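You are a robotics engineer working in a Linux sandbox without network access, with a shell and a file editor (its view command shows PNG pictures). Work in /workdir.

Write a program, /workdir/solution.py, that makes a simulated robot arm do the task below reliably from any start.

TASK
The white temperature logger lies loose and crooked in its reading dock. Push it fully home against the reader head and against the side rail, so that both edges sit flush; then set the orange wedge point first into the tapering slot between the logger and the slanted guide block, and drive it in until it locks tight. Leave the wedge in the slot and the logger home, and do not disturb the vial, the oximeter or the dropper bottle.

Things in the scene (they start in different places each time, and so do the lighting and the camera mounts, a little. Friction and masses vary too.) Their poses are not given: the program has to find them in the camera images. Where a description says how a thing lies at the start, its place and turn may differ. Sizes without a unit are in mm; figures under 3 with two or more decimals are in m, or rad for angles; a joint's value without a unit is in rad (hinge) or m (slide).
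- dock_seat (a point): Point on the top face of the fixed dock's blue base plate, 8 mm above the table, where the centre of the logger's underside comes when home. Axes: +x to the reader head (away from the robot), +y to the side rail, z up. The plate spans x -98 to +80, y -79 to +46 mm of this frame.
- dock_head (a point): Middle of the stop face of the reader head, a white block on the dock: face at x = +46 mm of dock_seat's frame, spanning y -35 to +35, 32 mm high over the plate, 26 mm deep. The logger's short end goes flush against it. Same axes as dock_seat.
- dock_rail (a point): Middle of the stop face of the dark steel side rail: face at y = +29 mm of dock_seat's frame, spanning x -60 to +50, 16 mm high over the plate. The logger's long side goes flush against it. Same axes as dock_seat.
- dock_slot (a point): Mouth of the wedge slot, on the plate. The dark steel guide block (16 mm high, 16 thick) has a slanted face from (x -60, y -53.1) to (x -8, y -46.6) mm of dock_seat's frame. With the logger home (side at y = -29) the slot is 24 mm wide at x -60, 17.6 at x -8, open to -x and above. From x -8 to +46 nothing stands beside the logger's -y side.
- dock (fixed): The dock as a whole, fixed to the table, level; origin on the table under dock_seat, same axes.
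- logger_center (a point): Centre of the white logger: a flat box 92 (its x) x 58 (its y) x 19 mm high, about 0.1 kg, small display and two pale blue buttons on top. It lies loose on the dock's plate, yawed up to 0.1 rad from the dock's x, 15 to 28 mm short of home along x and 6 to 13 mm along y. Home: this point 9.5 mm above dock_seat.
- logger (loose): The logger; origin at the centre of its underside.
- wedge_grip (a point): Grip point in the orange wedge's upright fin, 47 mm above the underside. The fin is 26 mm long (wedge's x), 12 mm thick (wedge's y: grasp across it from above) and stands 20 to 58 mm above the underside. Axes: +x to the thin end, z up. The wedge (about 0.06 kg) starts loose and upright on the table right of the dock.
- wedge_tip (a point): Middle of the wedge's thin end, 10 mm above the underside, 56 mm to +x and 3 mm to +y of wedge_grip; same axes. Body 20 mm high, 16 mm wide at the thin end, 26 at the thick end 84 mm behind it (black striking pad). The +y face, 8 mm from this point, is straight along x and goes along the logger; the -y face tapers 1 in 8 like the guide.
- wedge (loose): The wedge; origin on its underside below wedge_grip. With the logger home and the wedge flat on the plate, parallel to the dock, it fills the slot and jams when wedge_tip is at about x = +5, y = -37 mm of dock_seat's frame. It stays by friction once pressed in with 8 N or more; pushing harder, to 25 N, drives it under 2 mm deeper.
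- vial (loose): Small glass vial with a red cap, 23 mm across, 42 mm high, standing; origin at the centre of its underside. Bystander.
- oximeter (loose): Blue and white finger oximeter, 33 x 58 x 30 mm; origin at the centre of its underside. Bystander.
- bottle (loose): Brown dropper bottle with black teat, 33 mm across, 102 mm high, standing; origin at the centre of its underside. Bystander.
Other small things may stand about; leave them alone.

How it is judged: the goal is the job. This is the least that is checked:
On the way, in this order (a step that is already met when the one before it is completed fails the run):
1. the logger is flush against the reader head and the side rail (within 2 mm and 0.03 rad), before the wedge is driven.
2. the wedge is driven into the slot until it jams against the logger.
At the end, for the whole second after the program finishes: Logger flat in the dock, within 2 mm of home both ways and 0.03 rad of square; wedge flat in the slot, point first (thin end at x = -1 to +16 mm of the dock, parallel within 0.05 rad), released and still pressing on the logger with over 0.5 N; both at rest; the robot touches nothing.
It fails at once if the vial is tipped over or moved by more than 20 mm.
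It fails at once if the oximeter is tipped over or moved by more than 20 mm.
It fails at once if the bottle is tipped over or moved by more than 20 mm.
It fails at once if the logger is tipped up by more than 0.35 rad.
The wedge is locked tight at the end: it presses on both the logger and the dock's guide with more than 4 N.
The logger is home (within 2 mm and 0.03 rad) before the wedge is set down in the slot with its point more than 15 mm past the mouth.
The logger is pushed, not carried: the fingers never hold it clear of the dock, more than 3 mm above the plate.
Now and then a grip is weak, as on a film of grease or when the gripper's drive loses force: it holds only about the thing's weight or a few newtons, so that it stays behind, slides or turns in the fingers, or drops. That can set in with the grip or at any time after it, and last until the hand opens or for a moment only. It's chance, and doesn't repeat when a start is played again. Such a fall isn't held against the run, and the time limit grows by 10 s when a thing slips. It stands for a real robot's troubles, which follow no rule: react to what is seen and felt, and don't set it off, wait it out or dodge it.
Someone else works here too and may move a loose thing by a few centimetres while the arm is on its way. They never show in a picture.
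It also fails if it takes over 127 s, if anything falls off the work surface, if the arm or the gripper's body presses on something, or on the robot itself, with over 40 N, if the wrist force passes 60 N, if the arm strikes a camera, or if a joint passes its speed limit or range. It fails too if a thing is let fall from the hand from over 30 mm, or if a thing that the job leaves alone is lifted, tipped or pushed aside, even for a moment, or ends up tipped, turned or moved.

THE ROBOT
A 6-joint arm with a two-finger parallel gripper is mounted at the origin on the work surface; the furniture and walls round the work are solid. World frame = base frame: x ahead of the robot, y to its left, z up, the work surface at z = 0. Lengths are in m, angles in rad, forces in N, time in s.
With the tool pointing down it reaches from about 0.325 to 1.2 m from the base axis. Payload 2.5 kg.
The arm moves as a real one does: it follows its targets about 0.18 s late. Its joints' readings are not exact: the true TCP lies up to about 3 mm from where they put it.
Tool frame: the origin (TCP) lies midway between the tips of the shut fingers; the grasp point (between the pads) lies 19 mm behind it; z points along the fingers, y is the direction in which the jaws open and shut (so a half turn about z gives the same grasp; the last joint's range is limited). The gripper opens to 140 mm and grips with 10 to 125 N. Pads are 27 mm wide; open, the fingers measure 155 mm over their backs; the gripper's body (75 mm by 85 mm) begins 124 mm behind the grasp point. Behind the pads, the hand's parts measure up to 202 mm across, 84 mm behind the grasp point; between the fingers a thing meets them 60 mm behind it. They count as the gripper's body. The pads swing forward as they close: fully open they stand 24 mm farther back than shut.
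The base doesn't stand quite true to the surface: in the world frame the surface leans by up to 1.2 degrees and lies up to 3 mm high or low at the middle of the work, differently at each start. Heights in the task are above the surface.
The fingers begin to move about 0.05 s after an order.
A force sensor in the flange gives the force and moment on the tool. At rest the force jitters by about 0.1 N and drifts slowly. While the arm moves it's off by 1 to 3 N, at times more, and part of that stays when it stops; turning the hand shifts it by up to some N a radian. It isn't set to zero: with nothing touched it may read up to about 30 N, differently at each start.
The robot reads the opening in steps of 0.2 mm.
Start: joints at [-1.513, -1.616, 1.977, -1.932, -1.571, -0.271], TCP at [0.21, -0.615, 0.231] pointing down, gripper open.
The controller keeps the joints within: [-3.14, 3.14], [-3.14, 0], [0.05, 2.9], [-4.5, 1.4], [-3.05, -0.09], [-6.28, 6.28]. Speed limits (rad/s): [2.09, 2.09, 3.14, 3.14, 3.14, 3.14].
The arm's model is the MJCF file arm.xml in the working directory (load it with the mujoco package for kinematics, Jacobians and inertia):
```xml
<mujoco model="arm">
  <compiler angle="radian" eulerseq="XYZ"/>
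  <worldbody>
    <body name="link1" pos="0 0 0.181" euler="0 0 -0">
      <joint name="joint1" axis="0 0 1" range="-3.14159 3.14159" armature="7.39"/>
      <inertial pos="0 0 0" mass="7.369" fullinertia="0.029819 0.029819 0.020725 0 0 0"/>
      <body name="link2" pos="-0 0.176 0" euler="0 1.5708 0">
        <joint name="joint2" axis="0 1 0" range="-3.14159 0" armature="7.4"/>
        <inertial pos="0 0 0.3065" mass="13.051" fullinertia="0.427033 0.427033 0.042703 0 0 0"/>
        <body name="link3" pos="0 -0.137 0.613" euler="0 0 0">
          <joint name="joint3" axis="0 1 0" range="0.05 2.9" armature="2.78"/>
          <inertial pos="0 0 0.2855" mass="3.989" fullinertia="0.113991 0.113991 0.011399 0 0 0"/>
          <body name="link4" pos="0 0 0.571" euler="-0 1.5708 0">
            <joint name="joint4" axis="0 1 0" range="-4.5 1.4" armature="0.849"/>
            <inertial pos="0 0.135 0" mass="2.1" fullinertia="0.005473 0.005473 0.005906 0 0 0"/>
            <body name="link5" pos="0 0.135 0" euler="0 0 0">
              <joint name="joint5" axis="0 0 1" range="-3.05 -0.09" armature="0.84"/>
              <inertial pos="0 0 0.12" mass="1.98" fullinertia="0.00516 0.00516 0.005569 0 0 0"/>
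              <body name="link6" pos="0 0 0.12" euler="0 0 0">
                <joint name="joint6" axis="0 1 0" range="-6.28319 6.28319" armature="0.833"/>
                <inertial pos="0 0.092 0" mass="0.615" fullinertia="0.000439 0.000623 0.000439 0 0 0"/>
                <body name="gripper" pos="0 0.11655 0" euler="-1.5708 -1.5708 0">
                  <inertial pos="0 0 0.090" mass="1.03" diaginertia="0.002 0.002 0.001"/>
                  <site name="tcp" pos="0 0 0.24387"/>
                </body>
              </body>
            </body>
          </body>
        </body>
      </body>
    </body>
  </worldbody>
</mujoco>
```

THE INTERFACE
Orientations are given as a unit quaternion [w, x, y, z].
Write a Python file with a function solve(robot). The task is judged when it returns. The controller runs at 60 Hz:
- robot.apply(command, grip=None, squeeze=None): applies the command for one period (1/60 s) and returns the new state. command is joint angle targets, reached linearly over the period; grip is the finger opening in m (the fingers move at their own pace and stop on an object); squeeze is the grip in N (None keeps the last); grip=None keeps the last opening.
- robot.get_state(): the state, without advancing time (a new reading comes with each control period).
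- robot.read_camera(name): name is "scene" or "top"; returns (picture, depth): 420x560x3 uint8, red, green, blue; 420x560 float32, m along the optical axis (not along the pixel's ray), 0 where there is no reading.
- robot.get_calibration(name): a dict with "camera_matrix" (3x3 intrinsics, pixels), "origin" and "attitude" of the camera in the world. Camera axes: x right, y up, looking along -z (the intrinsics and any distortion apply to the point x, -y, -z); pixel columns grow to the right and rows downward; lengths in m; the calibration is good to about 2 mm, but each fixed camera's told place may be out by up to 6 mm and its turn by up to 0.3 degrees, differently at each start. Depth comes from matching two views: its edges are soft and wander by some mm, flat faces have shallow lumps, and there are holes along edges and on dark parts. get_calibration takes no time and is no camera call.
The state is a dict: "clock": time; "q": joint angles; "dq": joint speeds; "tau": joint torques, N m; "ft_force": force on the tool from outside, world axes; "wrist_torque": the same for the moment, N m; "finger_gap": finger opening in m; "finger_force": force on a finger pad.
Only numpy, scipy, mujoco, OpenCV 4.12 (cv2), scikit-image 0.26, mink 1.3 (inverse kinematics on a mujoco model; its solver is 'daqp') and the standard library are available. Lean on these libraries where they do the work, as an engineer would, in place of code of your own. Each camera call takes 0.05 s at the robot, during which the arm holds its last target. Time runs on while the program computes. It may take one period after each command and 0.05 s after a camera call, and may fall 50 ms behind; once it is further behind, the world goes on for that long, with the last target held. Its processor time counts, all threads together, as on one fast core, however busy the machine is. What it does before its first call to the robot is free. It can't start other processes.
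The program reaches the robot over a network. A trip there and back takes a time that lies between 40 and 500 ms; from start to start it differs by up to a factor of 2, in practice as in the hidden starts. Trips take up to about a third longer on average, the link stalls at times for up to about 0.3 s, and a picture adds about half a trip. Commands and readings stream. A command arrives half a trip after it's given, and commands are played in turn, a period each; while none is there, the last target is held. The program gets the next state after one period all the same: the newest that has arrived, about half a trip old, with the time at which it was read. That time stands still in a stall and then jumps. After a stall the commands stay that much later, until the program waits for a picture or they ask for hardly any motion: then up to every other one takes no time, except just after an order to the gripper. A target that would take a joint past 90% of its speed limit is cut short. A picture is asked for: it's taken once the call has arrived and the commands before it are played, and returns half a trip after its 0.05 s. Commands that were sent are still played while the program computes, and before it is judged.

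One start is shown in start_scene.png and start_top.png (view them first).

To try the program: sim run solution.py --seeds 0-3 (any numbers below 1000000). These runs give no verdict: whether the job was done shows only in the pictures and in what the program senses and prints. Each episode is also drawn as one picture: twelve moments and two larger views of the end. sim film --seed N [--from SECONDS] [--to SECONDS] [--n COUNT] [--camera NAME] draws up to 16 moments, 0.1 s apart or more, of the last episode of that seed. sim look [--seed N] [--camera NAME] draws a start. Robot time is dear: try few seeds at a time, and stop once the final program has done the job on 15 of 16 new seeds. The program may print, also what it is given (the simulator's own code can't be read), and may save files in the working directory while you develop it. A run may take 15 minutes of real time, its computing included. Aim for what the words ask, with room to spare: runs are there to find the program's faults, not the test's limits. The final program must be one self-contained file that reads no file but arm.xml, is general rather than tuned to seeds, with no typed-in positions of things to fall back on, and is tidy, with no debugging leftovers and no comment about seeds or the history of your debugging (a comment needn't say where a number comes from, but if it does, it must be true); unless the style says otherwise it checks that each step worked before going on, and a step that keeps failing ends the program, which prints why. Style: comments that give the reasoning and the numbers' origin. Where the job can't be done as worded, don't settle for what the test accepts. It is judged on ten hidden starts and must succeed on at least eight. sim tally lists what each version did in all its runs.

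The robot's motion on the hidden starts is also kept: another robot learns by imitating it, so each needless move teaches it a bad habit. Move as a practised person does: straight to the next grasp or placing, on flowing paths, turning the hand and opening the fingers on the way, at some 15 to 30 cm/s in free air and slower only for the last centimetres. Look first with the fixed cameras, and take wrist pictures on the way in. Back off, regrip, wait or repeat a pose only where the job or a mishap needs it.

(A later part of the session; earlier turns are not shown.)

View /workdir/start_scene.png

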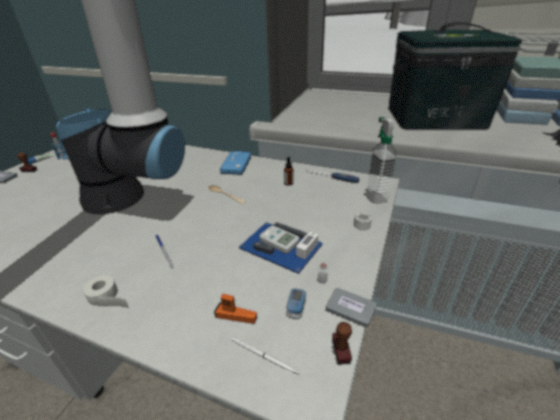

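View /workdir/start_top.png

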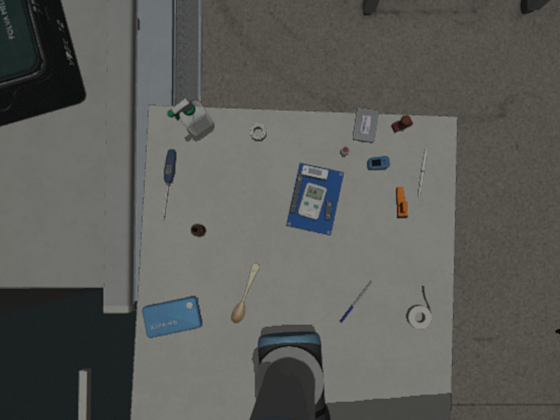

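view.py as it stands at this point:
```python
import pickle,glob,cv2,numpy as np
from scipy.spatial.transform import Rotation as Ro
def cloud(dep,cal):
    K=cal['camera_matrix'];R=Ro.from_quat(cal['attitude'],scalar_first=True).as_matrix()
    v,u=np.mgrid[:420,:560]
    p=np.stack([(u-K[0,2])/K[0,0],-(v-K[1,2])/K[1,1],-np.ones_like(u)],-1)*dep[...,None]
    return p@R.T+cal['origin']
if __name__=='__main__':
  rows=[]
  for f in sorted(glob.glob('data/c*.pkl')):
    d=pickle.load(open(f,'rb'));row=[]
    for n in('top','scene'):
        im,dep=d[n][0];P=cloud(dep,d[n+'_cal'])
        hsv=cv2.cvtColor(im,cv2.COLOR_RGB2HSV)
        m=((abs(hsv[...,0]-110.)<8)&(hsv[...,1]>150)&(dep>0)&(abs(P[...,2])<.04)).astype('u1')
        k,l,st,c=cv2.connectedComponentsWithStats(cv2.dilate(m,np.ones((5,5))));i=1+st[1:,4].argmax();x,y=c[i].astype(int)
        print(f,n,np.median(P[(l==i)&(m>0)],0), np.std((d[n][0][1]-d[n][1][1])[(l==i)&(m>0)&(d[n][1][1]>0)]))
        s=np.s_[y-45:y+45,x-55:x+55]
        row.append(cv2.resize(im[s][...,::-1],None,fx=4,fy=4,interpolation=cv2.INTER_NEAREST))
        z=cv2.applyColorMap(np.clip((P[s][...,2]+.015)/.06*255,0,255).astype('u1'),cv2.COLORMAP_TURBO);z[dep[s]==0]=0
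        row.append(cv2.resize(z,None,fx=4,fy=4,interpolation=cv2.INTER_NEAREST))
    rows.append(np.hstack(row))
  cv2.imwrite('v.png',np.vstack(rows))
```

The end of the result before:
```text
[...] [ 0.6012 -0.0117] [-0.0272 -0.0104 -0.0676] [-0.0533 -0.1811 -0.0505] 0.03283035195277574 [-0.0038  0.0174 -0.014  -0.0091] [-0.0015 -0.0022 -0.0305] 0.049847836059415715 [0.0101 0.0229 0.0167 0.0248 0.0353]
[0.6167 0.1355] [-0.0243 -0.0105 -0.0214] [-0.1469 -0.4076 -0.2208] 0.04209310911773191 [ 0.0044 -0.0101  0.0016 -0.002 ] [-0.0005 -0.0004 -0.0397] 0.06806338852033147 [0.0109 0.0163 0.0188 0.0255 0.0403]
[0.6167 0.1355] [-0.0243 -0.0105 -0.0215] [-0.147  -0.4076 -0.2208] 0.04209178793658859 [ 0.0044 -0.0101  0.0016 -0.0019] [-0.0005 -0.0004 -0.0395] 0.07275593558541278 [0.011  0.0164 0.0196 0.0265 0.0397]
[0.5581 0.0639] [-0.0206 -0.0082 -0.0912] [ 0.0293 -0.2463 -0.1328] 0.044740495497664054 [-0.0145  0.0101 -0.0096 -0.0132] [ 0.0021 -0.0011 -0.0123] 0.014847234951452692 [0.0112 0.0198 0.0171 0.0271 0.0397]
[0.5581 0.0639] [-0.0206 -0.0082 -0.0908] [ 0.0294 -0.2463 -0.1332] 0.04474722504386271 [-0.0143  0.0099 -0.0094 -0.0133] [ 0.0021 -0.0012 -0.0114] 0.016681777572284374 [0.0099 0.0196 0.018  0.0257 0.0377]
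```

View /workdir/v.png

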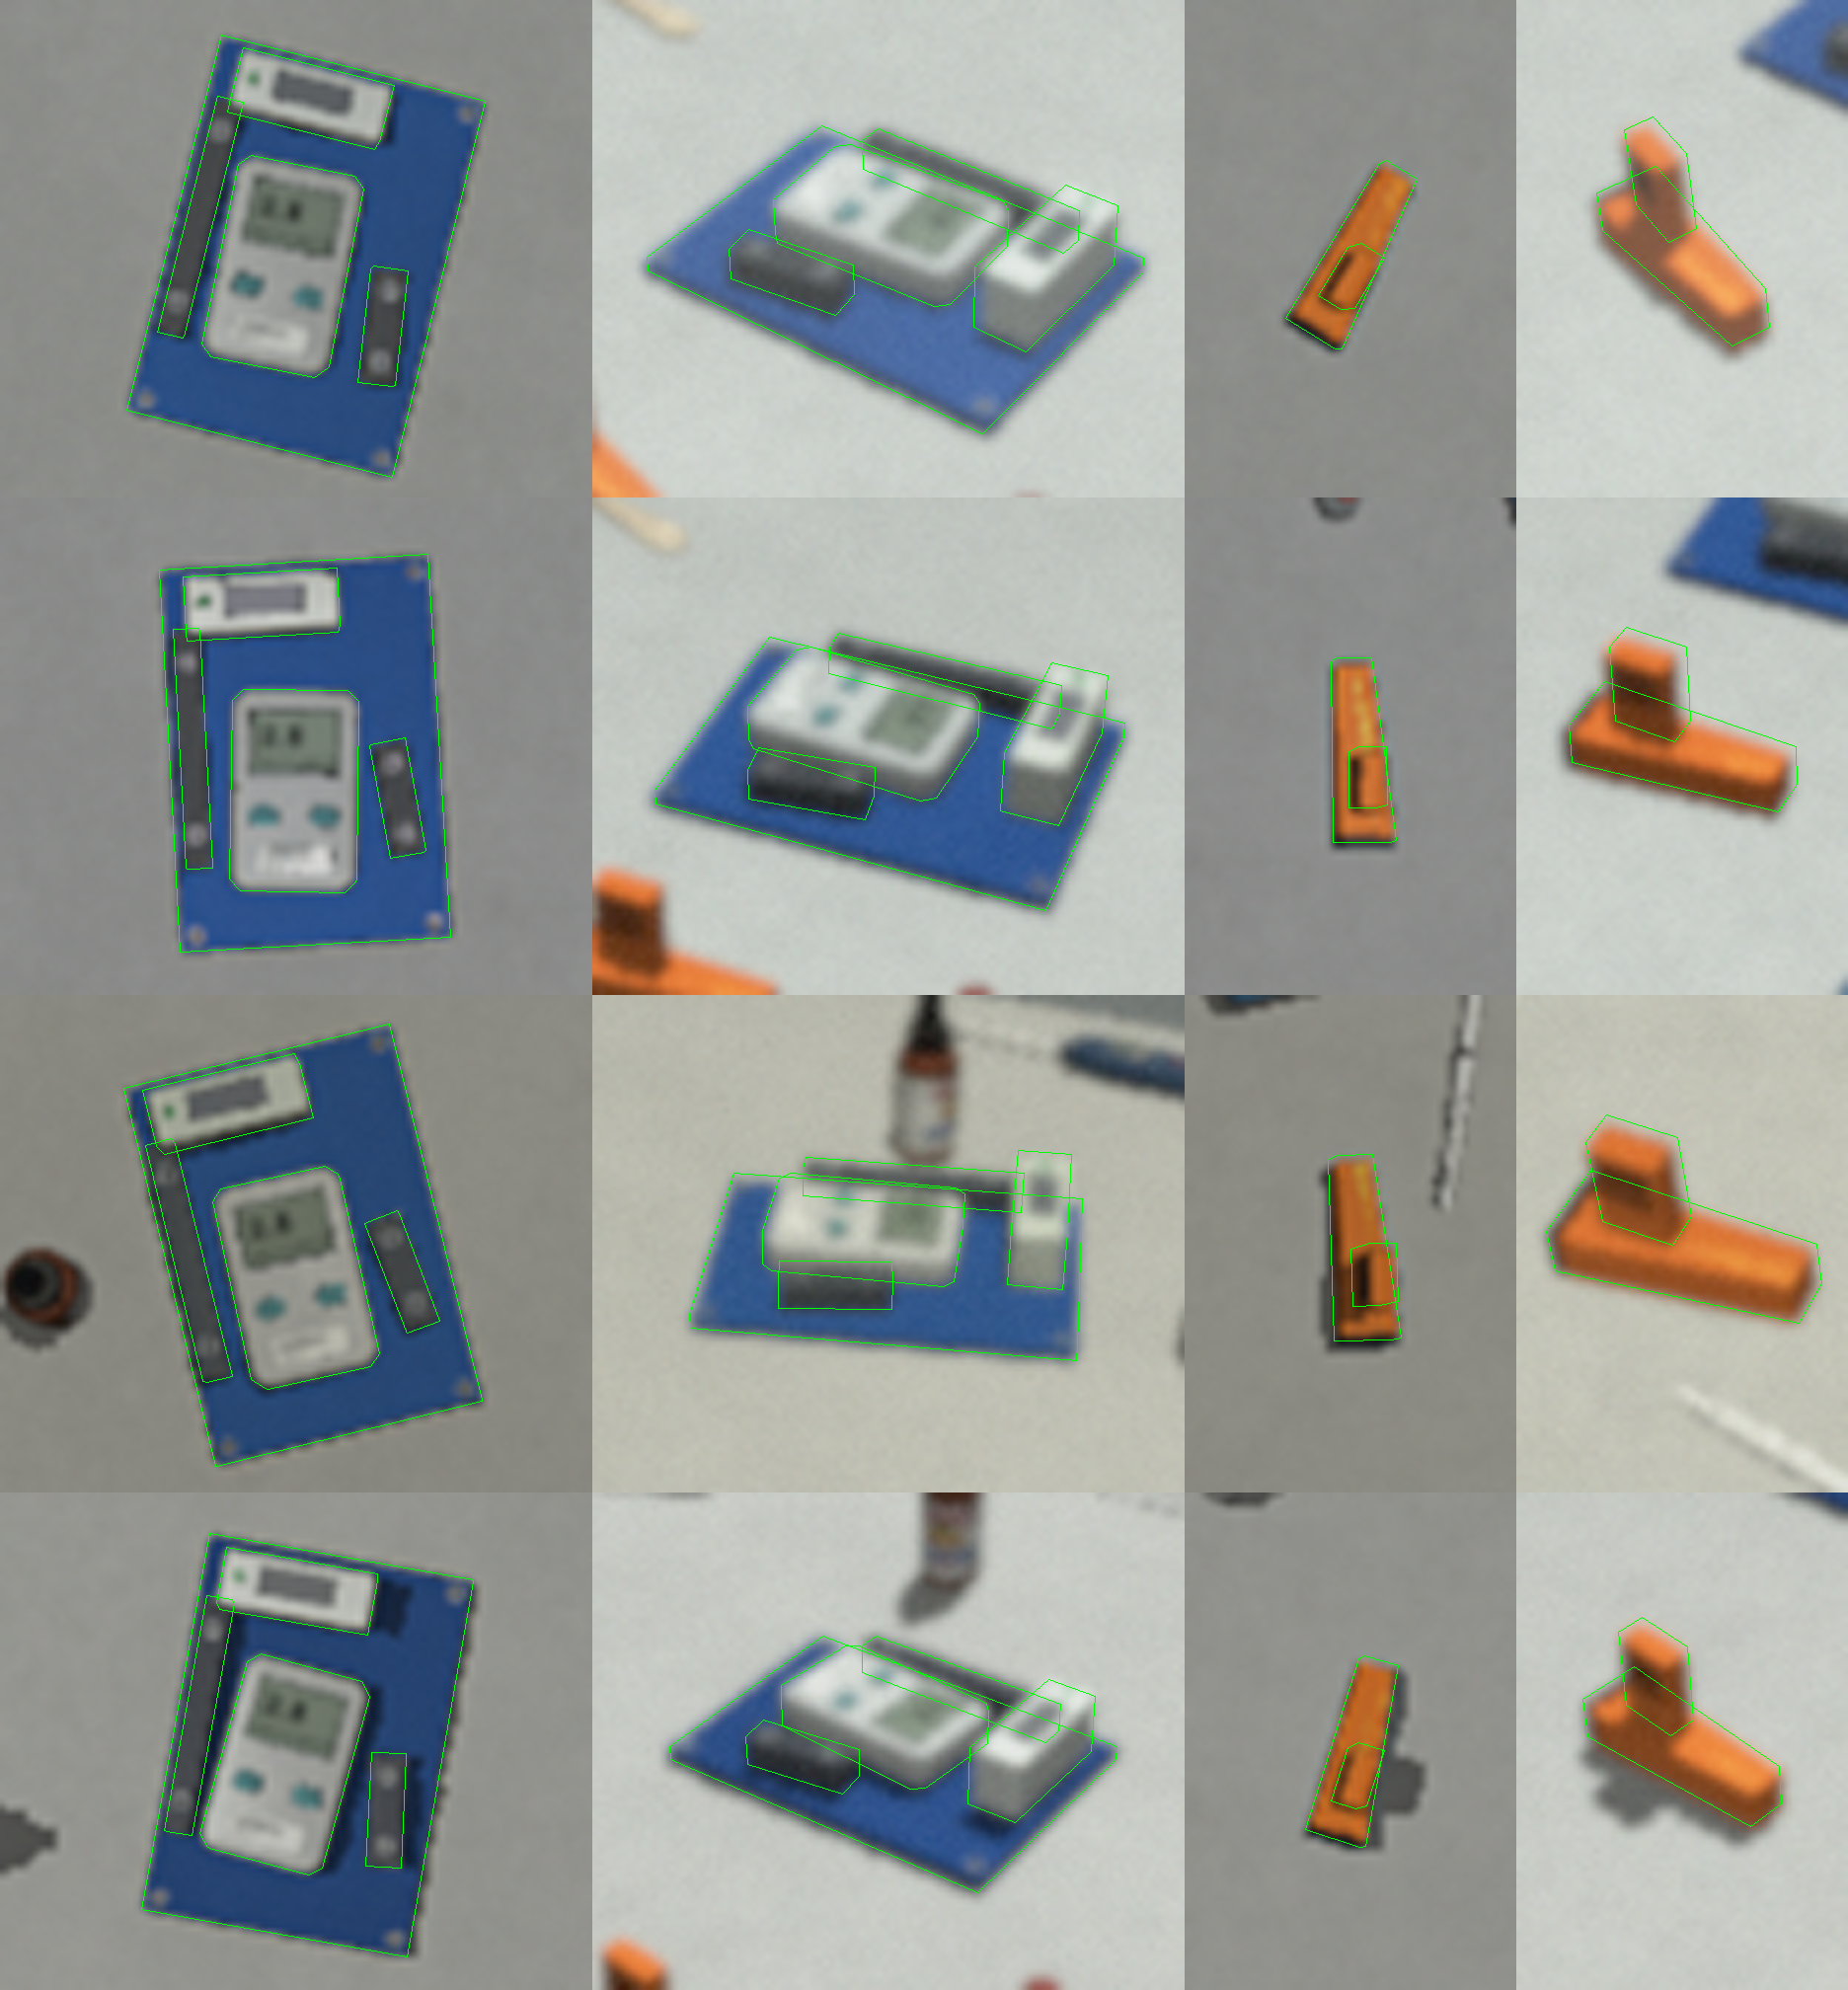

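```bash
cd /workdir; cat > a_arm.py <<'E'

class Arm:
    def __init__(self):
        self.model = mujoco.MjModel.from_xml_path('arm.xml')
        self.ik = mink.Configuration(self.model)
        self.reading = mink.Configuration(self.model)
        self.task = mink.FrameTask('tcp', 'site', 1., 1.)
    def connect(self, robot):
        self.robot=robot; self.state=robot.get_state(); self.ik.update(self.state['q'])
        self.frame=np.eye(4); self.log=[]
    def tool(self,q):
        self.reading.update(q)
        return np.linalg.solve(self.frame,self.reading.get_transform_frame_to_world('tcp','site').as_matrix())
    def where(self):
        T=self.tool(self.state['q']); return np.r_[T[:3,3],np.arctan2(T[1,0],T[0,0])]
    def send(self,p,grip=None,squeeze=None):
        self.task.set_target(mink.SE3.from_matrix(self.frame@pose(*p,0,np.pi)))
        for _ in range(2):
            self.ik.integrate_inplace(mink.solve_ik(self.ik,[self.task],1.,'daqp',1e-9,limits=[]),1.)
        self.state=s=self.robot.apply(self.ik.q.copy(),grip,squeeze); self.p=np.array(p)
        self.log.append(np.r_[s['clock'],p,self.where(),s['ft_force']@self.frame[:3,:3],s['wrist_torque']@self.frame[:3,:3],s['finger_gap'],s['finger_force']])
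    def go(self,p,T,grip=None,squeeze=None):
        a=self.p.copy();p=np.array(p)
        for t in np.linspace(0,1,int(T*60)+1)[1:]:
            self.send(a+(p-a)*(10*t**3-15*t**4+6*t**5),grip,squeeze)
    def force(self): return np.mean([l[9:12] for l in self.log[-3:]],0)
    def creep(self,d,v,lim,dist):
        f0=self.force();d=np.array(d,float)
        for i in range(int(dist/v*60)):
            self.send(self.p+np.r_[d,0]*v*DT)
            if -(self.force()-f0)@d>lim:break
        self.go(self.p,1.)
        print('touch',d,self.p*1000,self.where()*1000,self.force()-f0)
import pickle,time
def solve(robot):
    np.set_printoptions(precision=2,suppress=True)
    arm=Arm();arm.connect(robot)
    cal={n:robot.get_calibration(n) for n in('top','scene')};raw={n:robot.read_camera(n) for n in cal}
    cams={n:Camera.told(cal[n]) for n in cal}
    Tt=table_frame(cams,{n:raw[n][1] for n in cams})
    cams={n:c.within(Tt) for n,c in cams.items()}
    pics={n:Picture(cams[n],*raw[n],0) for n in cams}
    Td,lg=find_dock(cams['top'],pics['top'])
    cams={n:c.within(Td) for n,c in cams.items()}
    w,mf=find_wedge(cams['top'],pics['top'],.7)
    k=align_scene(cams['scene'],pics['scene'],lg,w)
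    print(k*1000,lg*1000)
    arm.frame=Tt@Td@pose(*(k[:2]*.5))
    arm.p=arm.where();print(arm.p);yaw=np.round(arm.p[3]/np.pi)*np.pi
    T0=arm.tool(arm.state['q']);print(T0)
    shots=[]
    def shot():shots.append((arm.where(),arm.state['finger_gap'],{n:robot.read_camera(n) for n in cal}))
    arm.go([-.105,-.005,.1,yaw],3.5,0.,20)
    arm.go([-.105,-.005,.012,yaw],1.5);arm.go(arm.p,.5)
    shot()
    arm.go([-.078,-.005,.012,yaw],1.5);arm.go(arm.p,.5)
    arm.creep([1,0,0],.003,4,.04);shot()
    dx=arm.where()[0]+.0595
    arm.go(arm.p+[-.005,0,0,0],.5);arm.go(arm.p+[0,0,.03,0],.7)
    arm.go([.016+dx,-.064,.04,yaw],1.2);arm.go(arm.p,.5)
    arm.go([.016+dx,-.064,.012,yaw],1);arm.go(arm.p,.5)
    arm.creep([0,0,-1],.003,4,.025)
    arm.go(arm.p+[0,0,.007,0],.5);arm.go(arm.p,.5)
    arm.creep([0,1,0],.004,4,.04);shot()
    arm.go(arm.p+[0,-.005,0,0],.5);arm.go(arm.p+[0,0,.08,0],1)
    arm.go([w[0],w[1],.08,yaw+w[2]],2,.05);arm.go(arm.p,.5);shot()
    pickle.dump(dict(log=np.array(arm.log),cal=cal,raw=raw,shots=shots,frame=arm.frame,Td=Tt@Td,k=k),open(f'data/e{Td[0,3]:.3f}.pkl','wb'))
E
cat a_vision.py a_arm.py > exp.py; sim run exp.py --seeds 0-2; ls data; python -c "import matplotlib"
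```

```text
seed 0: stopped at 2.68 s: the arm or the gripper's body pressed on something with over 40 N (arm forearm on the_hand_rub_dispenser_c9) (2.68 s, 0.06 s of it while the program computed)
  peaks (forces smoothed over 0.04 s; joint_speed as a share of its limit): {'wrist_N': 6.91, 'joint_speed': 0.19}
  printed:
    [-12.96  10.35  -3.51 -19.35] [-17.79  -6.93  51.23]
    [-0.24 -0.66  0.23 -1.  ]
    [[ 0.54 -0.84  0.   -0.24]
     [-0.84 -0.54 -0.01 -0.66]
     [ 0.01  0.   -1.    0.23]
     [ 0.    0.    0.    1.  ]]
seed 1: stopped at 2.51 s: the arm or the gripper's body pressed on something with over 40 N (arm upper on the_hand_rub_dispenser_c9) (2.51 s, 0.05 s of it while the program computed)
  peaks (forces smoothed over 0.04 s; joint_speed as a share of its limit): {'wrist_N': 5.66, 'joint_speed': 0.19}
  printed:
    [  4.43 -10.17   1.75  -1.83] [-24.29 -10.5  -21.39]
    [-0.57 -0.64  0.22 -1.47]
    [[ 0.11 -0.99  0.02 -0.57]
     [-0.99 -0.11 -0.01 -0.64]
     [ 0.01 -0.01 -1.    0.22]
     [ 0.    0.    0.    1.  ]]
seed 2: stopped at 2.69 s: the arm or the gripper's body pressed on something with over 40 N (arm forearm on the_hand_rub_dispenser_c9) (2.69 s, 0.05 s of it while the program computed)
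  peaks (forces smoothed over 0.04 s; joint_speed as a share of its limit): {'wrist_N': 8.82, 'joint_speed': 0.18}
  printed:
    [-14.55  10.22  -9.73 -13.61] [-20.57  -8.16 -91.17]
    [-0.19 -0.74  0.24 -1.04]
    [[ 0.51 -0.86 -0.   -0.19]
     [-0.86 -0.51 -0.02 -0.74]
     [ 0.01  0.01 -1.    0.24]
     [ 0.    0.    0.    1.  ]]
seed 0 drawn, picture: /workdir/pics/film_7_0.png
seed 1 drawn, picture: /workdir/pics/film_7_1.png
seed 2 drawn, picture: /workdir/pics/film_7_2.png
3 run
c1799216231.953.pkl
c1799216231.989.pkl
c1799216232.130.pkl
c1799216232.205.pkl
Traceback (most recent call last):
  File "<string>", line 1, in <module>
    import matplotlib
ModuleNotFoundError: No module named 'matplotlib'
```

View /workdir/pics/film_7_0.png

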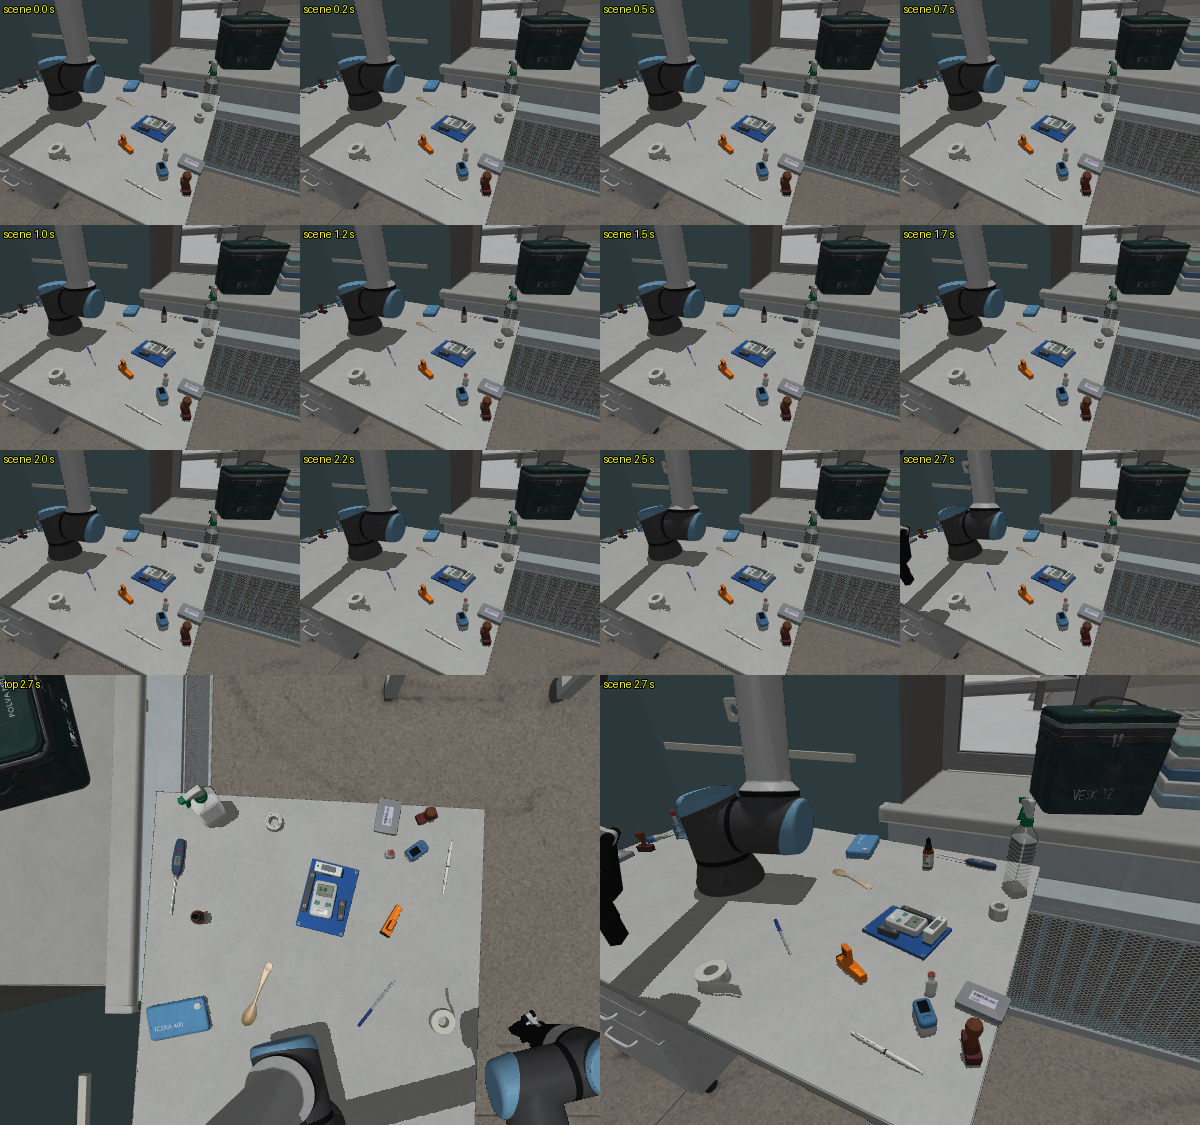

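```bash
cd /workdir; cat > t3.py <<'E'
exec(open('exp.py').read())
np.set_printoptions(precision=3,suppress=True)
class R:
    q=np.array([-1.513, -1.616, 1.977, -1.932, -1.571, -0.271])
    def get_state(s):return dict(q=s.q,clock=0,ft_force=np.zeros(3),wrist_torque=np.zeros(3),finger_gap=0,finger_force=0)
    def apply(s,q,*a):s.q=q;return s.get_state()
for fr in (pose(.6,-.026,.008,-.23),pose(.617,.13,.008,.24)):
  a=Arm();a.connect(R());a.frame=fr;a.p=a.where();p0=a.p.copy();print(p0)
  for i,t in enumerate(np.linspace(0,1,211)):
    a.send(p0+(np.array([-.105,-.005,.1,0])-p0)*(10*t**3-15*t**4+6*t**5))
    if i%15==0:print(i/60,a.ik.q,a.ik.data.body('link3').xpos,a.ik.data.body('link4').xpos,a.ik.data.site('tcp').xpos)
from view import cloud
import glob
d=pickle.load(open(sorted(glob.glob('data/c*'))[0],'rb'))
P=cloud(d['scene'][0][1],d['scene_cal'])
for u,v in[(20,20),(60,20),(60,60),(200,20),(200,100),(250,20),(170,5),(20,100)]:print(u,v,P[v,u])
P=cloud(d['top'][0][1],d['top_cal'])
for u,v in[(20,320),(60,380),(100,400),(85,400),(120,380),(60,250),(290,400)]:print(u,v,P[v,u])
E
python t3.py; sim look --seed 0 --camera foo; sim film --seed 0 --from 2.0 --to 2.7 --n 4 --camera top
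```

```text
[-0.246 -0.663  0.223 -1.012]
0.0 [-1.513 -1.616  1.977 -1.932 -1.571 -0.271] [0.037 0.03  0.793] [ 0.068 -0.503  0.592] [ 0.21  -0.615  0.231]
0.25 [-1.511 -1.618  1.98  -1.932 -1.571 -0.273] [0.037 0.031 0.793] [ 0.069 -0.502  0.591] [ 0.211 -0.613  0.231]
0.5 [-1.501 -1.633  1.999 -1.936 -1.571 -0.282] [0.036 0.041 0.793] [ 0.073 -0.491  0.589] [ 0.217 -0.601  0.228]
0.75 [-1.475 -1.668  2.04  -1.944 -1.571 -0.304] [0.033 0.063 0.791] [ 0.084 -0.467  0.583] [ 0.23  -0.573  0.223]
1.0 [-1.429 -1.721  2.104 -1.953 -1.571 -0.333] [0.026 0.097 0.787] [ 0.101 -0.428  0.574] [ 0.251 -0.527  0.213]
1.25 [-1.354 -1.789  2.181 -1.963 -1.571 -0.362] [0.01  0.138 0.779] [ 0.123 -0.377  0.561] [ 0.28  -0.466  0.201]
1.5 [-1.246 -1.859  2.259 -1.971 -1.571 -0.377] [-0.019  0.178  0.769] [ 0.149 -0.321  0.546] [ 0.315 -0.392  0.186]
1.75 [-1.101 -1.913  2.325 -1.982 -1.571 -0.365] [-0.058  0.201  0.758] [ 0.179 -0.265  0.53 ] [ 0.353 -0.311  0.17 ]
2.0 [-0.926 -1.936  2.369 -2.004 -1.571 -0.324] [-0.1    0.198  0.754] [ 0.211 -0.216  0.514] [ 0.391 -0.231  0.153]
2.25 [-0.746 -1.921  2.39  -2.04  -1.571 -0.267] [-0.128  0.171  0.757] [ 0.246 -0.175  0.499] [ 0.426 -0.157  0.138]
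2.5 [-0.589 -1.881  2.391 -2.08  -1.571 -0.213] [-0.134  0.137  0.765] [ 0.28  -0.141  0.486] [ 0.455 -0.095  0.126]
2.75 [-0.474 -1.839  2.382 -2.114 -1.571 -0.174] [-0.127  0.109  0.772] [ 0.308 -0.114  0.477] [ 0.477 -0.049  0.117]
3.0 [-0.406 -1.808  2.372 -2.136 -1.571 -0.152] [-0.117  0.093  0.777] [ 0.326 -0.098  0.471] [ 0.49  -0.021  0.111]
3.25 [-0.377 -1.793  2.367 -2.145 -1.571 -0.143] [-0.111  0.086  0.779] [ 0.334 -0.09   0.469] [ 0.496 -0.009  0.108]
3.5 [-0.372 -1.791  2.366 -2.146 -1.571 -0.142] [-0.11   0.085  0.779] [ 0.336 -0.089  0.468] [ 0.497 -0.007  0.108]
[-0.573 -0.627  0.223 -1.482]
0.0 [-1.513 -1.616  1.977 -1.932 -1.571 -0.271] [0.037 0.03  0.793] [ 0.068 -0.503  0.592] [ 0.21  -0.615  0.231]
0.25 [-1.511 -1.619  1.98  -1.932 -1.571 -0.274] [0.037 0.032 0.793] [ 0.069 -0.501  0.591] [ 0.211 -0.613  0.231]
0.5 [-1.5   -1.637  2.002 -1.936 -1.571 -0.292] [0.036 0.043 0.793] [ 0.074 -0.489  0.589] [ 0.217 -0.599  0.228]
0.75 [-1.472 -1.679  2.05  -1.942 -1.571 -0.333] [0.032 0.07  0.79 ] [ 0.085 -0.46   0.583] [ 0.231 -0.566  0.223]
1.0 [-1.419 -1.745  2.123 -1.949 -1.571 -0.392] [0.023 0.111 0.785] [ 0.103 -0.414  0.574] [ 0.254 -0.512  0.213]
1.25 [-1.333 -1.828  2.209 -1.952 -1.571 -0.456] [0.001 0.161 0.774] [ 0.126 -0.354  0.561] [ 0.285 -0.439  0.201]
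1.5 [-1.202 -1.912  2.293 -1.952 -1.571 -0.505] [-0.038  0.206  0.759] [ 0.153 -0.289  0.546] [ 0.323 -0.352  0.186]
1.75 [-1.019 -1.971  2.358 -1.958 -1.571 -0.518] [-0.092  0.224  0.745] [ 0.185 -0.226  0.53 ] [ 0.363 -0.258  0.17 ]
2.0 [-0.795 -1.98   2.394 -1.985 -1.571 -0.49 ] [-0.143  0.201  0.743] [ 0.223 -0.172  0.514] [ 0.403 -0.163  0.153]
2.25 [-0.571 -1.936  2.399 -2.033 -1.571 -0.446] [-0.163  0.151  0.754] [ 0.267 -0.125  0.499] [ 0.441 -0.076  0.138]
2.5 [-0.385 -1.866  2.381 -2.086 -1.571 -0.41 ] [-0.151  0.103  0.767] [ 0.31  -0.083  0.486] [ 0.472 -0.003  0.126]
2.75 [-0.256 -1.8    2.355 -2.126 -1.571 -0.393] [-0.125  0.073  0.778] [ 0.345 -0.05   0.477] [0.495 0.05  0.117]
3.0 [-0.181 -1.755  2.334 -2.15  -1.571 -0.387] [-0.103  0.059  0.784] [ 0.367 -0.028  0.471] [0.509 0.084 0.111]
3.25 [-0.151 -1.735  2.324 -2.159 -1.571 -0.386] [-0.093  0.054  0.786] [ 0.376 -0.018  0.469] [0.515 0.098 0.108]
3.5 [-0.146 -1.732  2.322 -2.161 -1.571 -0.386] [-0.092  0.053  0.786] [ 0.378 -0.016  0.468] [0.516 0.1   0.108]
20 20 [-0.768  0.397  0.47 ]
60 20 [-0.622  0.466  0.466]
60 60 [-0.695  0.457  0.31 ]
200 20 [0.072 0.464 0.466]
200 100 [0.01  0.48  0.182]
250 20 [0.268 0.463 0.466]
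170 5 [-0.05   0.47   0.512]
20 100 [-0.771  0.265  0.175]
20 320 [0.354 0.474 0.536]
60 380 [0.206 0.482 0.343]
100 400 [0.1   0.479 0.106]
85 400 [0.484 0.012 1.478]
120 380 [ 0.104  0.487 -0.079]
60 250 [0.471 0.581 0.128]
290 400 [0.231 0.008 0.568]
picture: /workdir/pics/part_0_0.png
refused: cameras: scene, top
```

```bash
cd /workdir; python - <<'E'
s=open('a_arm.py').read()
s=s.replace("    arm.go([-.105,-.005,.1,yaw],3.5,0.,20)\n","""    a=moved(arm.frame,arm.p[:3]);b=moved(arm.frame,[-.105,-.005,.07]);y0=arm.p[3]
    pol=lambda p:np.array([np.hypot(p[0],p[1]),np.arctan2(p[1],p[0]),p[2]]);a=pol(a);b=pol(b);ey=0
    for t in np.linspace(0,1,240):
        u=10*t**3-15*t**4+6*t**5;r,th,z=a+(b-a)*[u*u,u,u*u]
        arm.send(np.r_[moved(np.linalg.inv(arm.frame),[r*np.cos(th),r*np.sin(th),z]),y0+(yaw-y0)*u],0.,20)
        ey=max(ey,arm.ik.data.body('link3').xpos[1])
    print('elbow',ey*1000)
""")
open('a_arm.py','w').write(s)
E
cat a_vision.py a_arm.py > exp.py; sim run exp.py --seeds 0-2
```

```text
seed 0: stopped at 3.54 s: the arm or the gripper's body pressed on something with over 40 N (arm upper on the_hand_rub_dispenser_c9) (3.54 s)
  peaks (forces smoothed over 0.04 s; joint_speed as a share of its limit): {'wrist_N': 3.73, 'joint_speed': 0.26}
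  printed:
    [-12.96  10.35  -3.51 -19.35] [-17.79  -6.93  51.23]
    [-0.24 -0.66  0.23 -1.  ]
    [[ 0.54 -0.84  0.   -0.24]
     [-0.84 -0.54 -0.01 -0.66]
     [ 0.01  0.   -1.    0.23]
     [ 0.    0.    0.    1.  ]]
seed 1: stopped at 3.39 s: the arm or the gripper's body pressed on something with over 40 N (arm upper on the_hand_rub_dispenser_c9) (3.39 s)
  peaks (forces smoothed over 0.04 s; joint_speed as a share of its limit): {'wrist_N': 4.09, 'joint_speed': 0.31}
  printed:
    [  4.43 -10.17   1.75  -1.83] [-24.29 -10.5  -21.39]
    [-0.57 -0.64  0.22 -1.47]
    [[ 0.11 -0.99  0.02 -0.57]
     [-0.99 -0.11 -0.01 -0.64]
     [ 0.01 -0.01 -1.    0.22]
     [ 0.    0.    0.    1.  ]]
seed 2: stopped at 3.52 s: the arm or the gripper's body pressed on something with over 40 N (arm upper on the_hand_rub_dispenser_c9) (3.52 s, 0.05 s of it while the program computed)
  peaks (forces smoothed over 0.04 s; joint_speed as a share of its limit): {'wrist_N': 4.69, 'joint_speed': 0.3}
  printed:
    [-14.55  10.22  -9.73 -13.61] [-20.57  -8.16 -91.17]
    [-0.19 -0.74  0.24 -1.04]
    [[ 0.51 -0.86 -0.   -0.19]
     [-0.86 -0.51 -0.02 -0.74]
     [ 0.01  0.01 -1.    0.24]
     [ 0.    0.    0.    1.  ]]
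seed 0 drawn, picture: /workdir/pics/film_10_0.png
seed 1 drawn, picture: /workdir/pics/film_10_1.png
seed 2 drawn, picture: /workdir/pics/film_10_2.png
3 run
```

```bash
cd /workdir; cat > t3.py <<'E'
exec(open('exp.py').read())
np.set_printoptions(precision=3,suppress=True,linewidth=200)
class R:
    q=np.array([-1.513, -1.616, 1.977, -1.932, -1.571, -0.271])
    def get_state(s):return dict(q=s.q,clock=0,ft_force=np.zeros(3),wrist_torque=np.zeros(3),finger_gap=0,finger_force=0)
    def apply(s,q,*a):s.q=q;return s.get_state()
def show(t,a):
    d=a.ik.data;e=d.body('link3').xpos;left=d.body('link2').xmat.reshape(3,3)[:,1]
    print(round(t,2),a.ik.q[:3],e,e+.137*left,e+.22*left,d.site('tcp').xpos)
for fr,t1,t2 in ((pose(.6,-.026,.008,-.23),2.68,3.54),(pose(.617,.13,.008,.24),2.51,3.39),(pose(.551,.069,.008,-.19),2.69,3.52)):
  a=Arm();a.connect(R());a.frame=fr;a.p=a.where();p0=a.p.copy();print(p0)
  for i,t in enumerate(np.linspace(0,1,211)):
    a.send(p0+(np.array([-.105,-.005,.1,0])-p0)*(10*t**3-15*t**4+6*t**5))
    if i in (int((t1-1.3)*60),int((t1-1.15)*60)):show(i/60,a)
  arm=Arm();arm.connect(R());arm.frame=fr;arm.p=arm.where()
  a=moved(arm.frame,arm.p[:3]);b=moved(arm.frame,[-.105,-.005,.07]);y0=arm.p[3]
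  pol=lambda p:np.array([np.hypot(p[0],p[1]),np.arctan2(p[1],p[0]),p[2]]);a=pol(a);b=pol(b);ey=0
  for i,t in enumerate(np.linspace(0,1,240)):
        u=10*t**3-15*t**4+6*t**5;r,th,z=a+(b-a)*[u*u,u,u*u]
        arm.send(np.r_[moved(np.linalg.inv(arm.frame),[r*np.cos(th),r*np.sin(th),z]),y0+(0-y0)*u],0.,20)
        if i in (int((t2-1.3)*60),int((t2-1.15)*60),180,239):show(i/60,arm)
E
python t3.py
```

View /workdir/pics/film_10_1.png

```text
[-0.246 -0.663  0.223 -1.012]
1.37 [-1.309 -1.822  2.218] [-0.002  0.158  0.775] [0.13  0.193 0.775] [0.211 0.215 0.775] [ 0.296 -0.432  0.194]
1.52 [-1.238 -1.863  2.264] [-0.021  0.18   0.768] [0.109 0.225 0.768] [0.187 0.252 0.768] [ 0.318 -0.386  0.185]
2.23 [-0.788 -1.675  2.141] [-0.017  0.073  0.791] [0.08  0.169 0.791] [0.139 0.228 0.791] [ 0.523 -0.279  0.174]
2.38 [-0.712 -1.687  2.178] [-0.028  0.076  0.79 ] [0.061 0.18  0.79 ] [0.115 0.242 0.79 ] [ 0.532 -0.23   0.16 ]
3.0 [-0.474 -1.731  2.323] [-0.069  0.079  0.786] [-0.006  0.201  0.786] [0.031 0.275 0.786] [ 0.521 -0.072  0.107]
3.98 [-0.372 -1.75   2.4  ] [-0.088  0.076  0.784] [-0.038  0.204  0.784] [-0.008  0.281  0.784] [ 0.497 -0.007  0.078]
[-0.573 -0.627  0.223 -1.482]
1.2 [-1.354 -1.811  2.192] [0.007 0.151 0.776] [0.14  0.18  0.776] [0.222 0.198 0.776] [ 0.279 -0.455  0.204]
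1.35 [-1.287 -1.863  2.244] [-0.012  0.18   0.768] [0.12  0.219 0.768] [0.199 0.242 0.768] [ 0.3   -0.406  0.195]
2.08 [-0.751 -1.648  2.092] [-0.008  0.061  0.792] [0.086 0.161 0.792] [0.142 0.221 0.792] [ 0.549 -0.274  0.186]
2.23 [-0.656 -1.655  2.123] [-0.017  0.062  0.792] [0.066 0.171 0.792] [0.117 0.237 0.792] [ 0.564 -0.215  0.174]
3.0 [-0.274 -1.685  2.285] [-0.057  0.057  0.79 ] [-0.02   0.188  0.79 ] [0.003 0.268 0.79 ] [0.549 0.026 0.107]
3.98 [-0.146 -1.692  2.354] [-0.068  0.049  0.79 ] [-0.048  0.185  0.79 ] [-0.036  0.267  0.79 ] [0.516 0.1   0.078]
[-0.206 -0.737  0.223 -1.052]
1.38 [-1.317 -1.893  2.267] [-0.011  0.198  0.763] [0.122 0.232 0.763] [0.202 0.253 0.763] [ 0.283 -0.399  0.193]
1.53 [-1.244 -1.952  2.321] [-0.036  0.229  0.75 ] [0.093 0.273 0.75 ] [0.172 0.299 0.75 ] [ 0.301 -0.346  0.184]
2.22 [-0.684 -1.701  2.161] [-0.037  0.081  0.789] [0.049 0.187 0.789] [0.102 0.251 0.789] [ 0.538 -0.214  0.175]
2.37 [-0.597 -1.721  2.203] [-0.054  0.084  0.787] [0.023 0.197 0.787] [0.07  0.266 0.787] [ 0.54  -0.156  0.162]
3.0 [-0.319 -1.8    2.374] [-0.12   0.081  0.778] [-0.077  0.211  0.778] [-0.051  0.29   0.778] [0.492 0.021 0.107]
3.98 [-0.207 -1.841  2.464] [-0.152  0.072  0.772] [-0.124  0.206  0.772] [-0.107  0.287  0.772] [0.447 0.084 0.078]
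```

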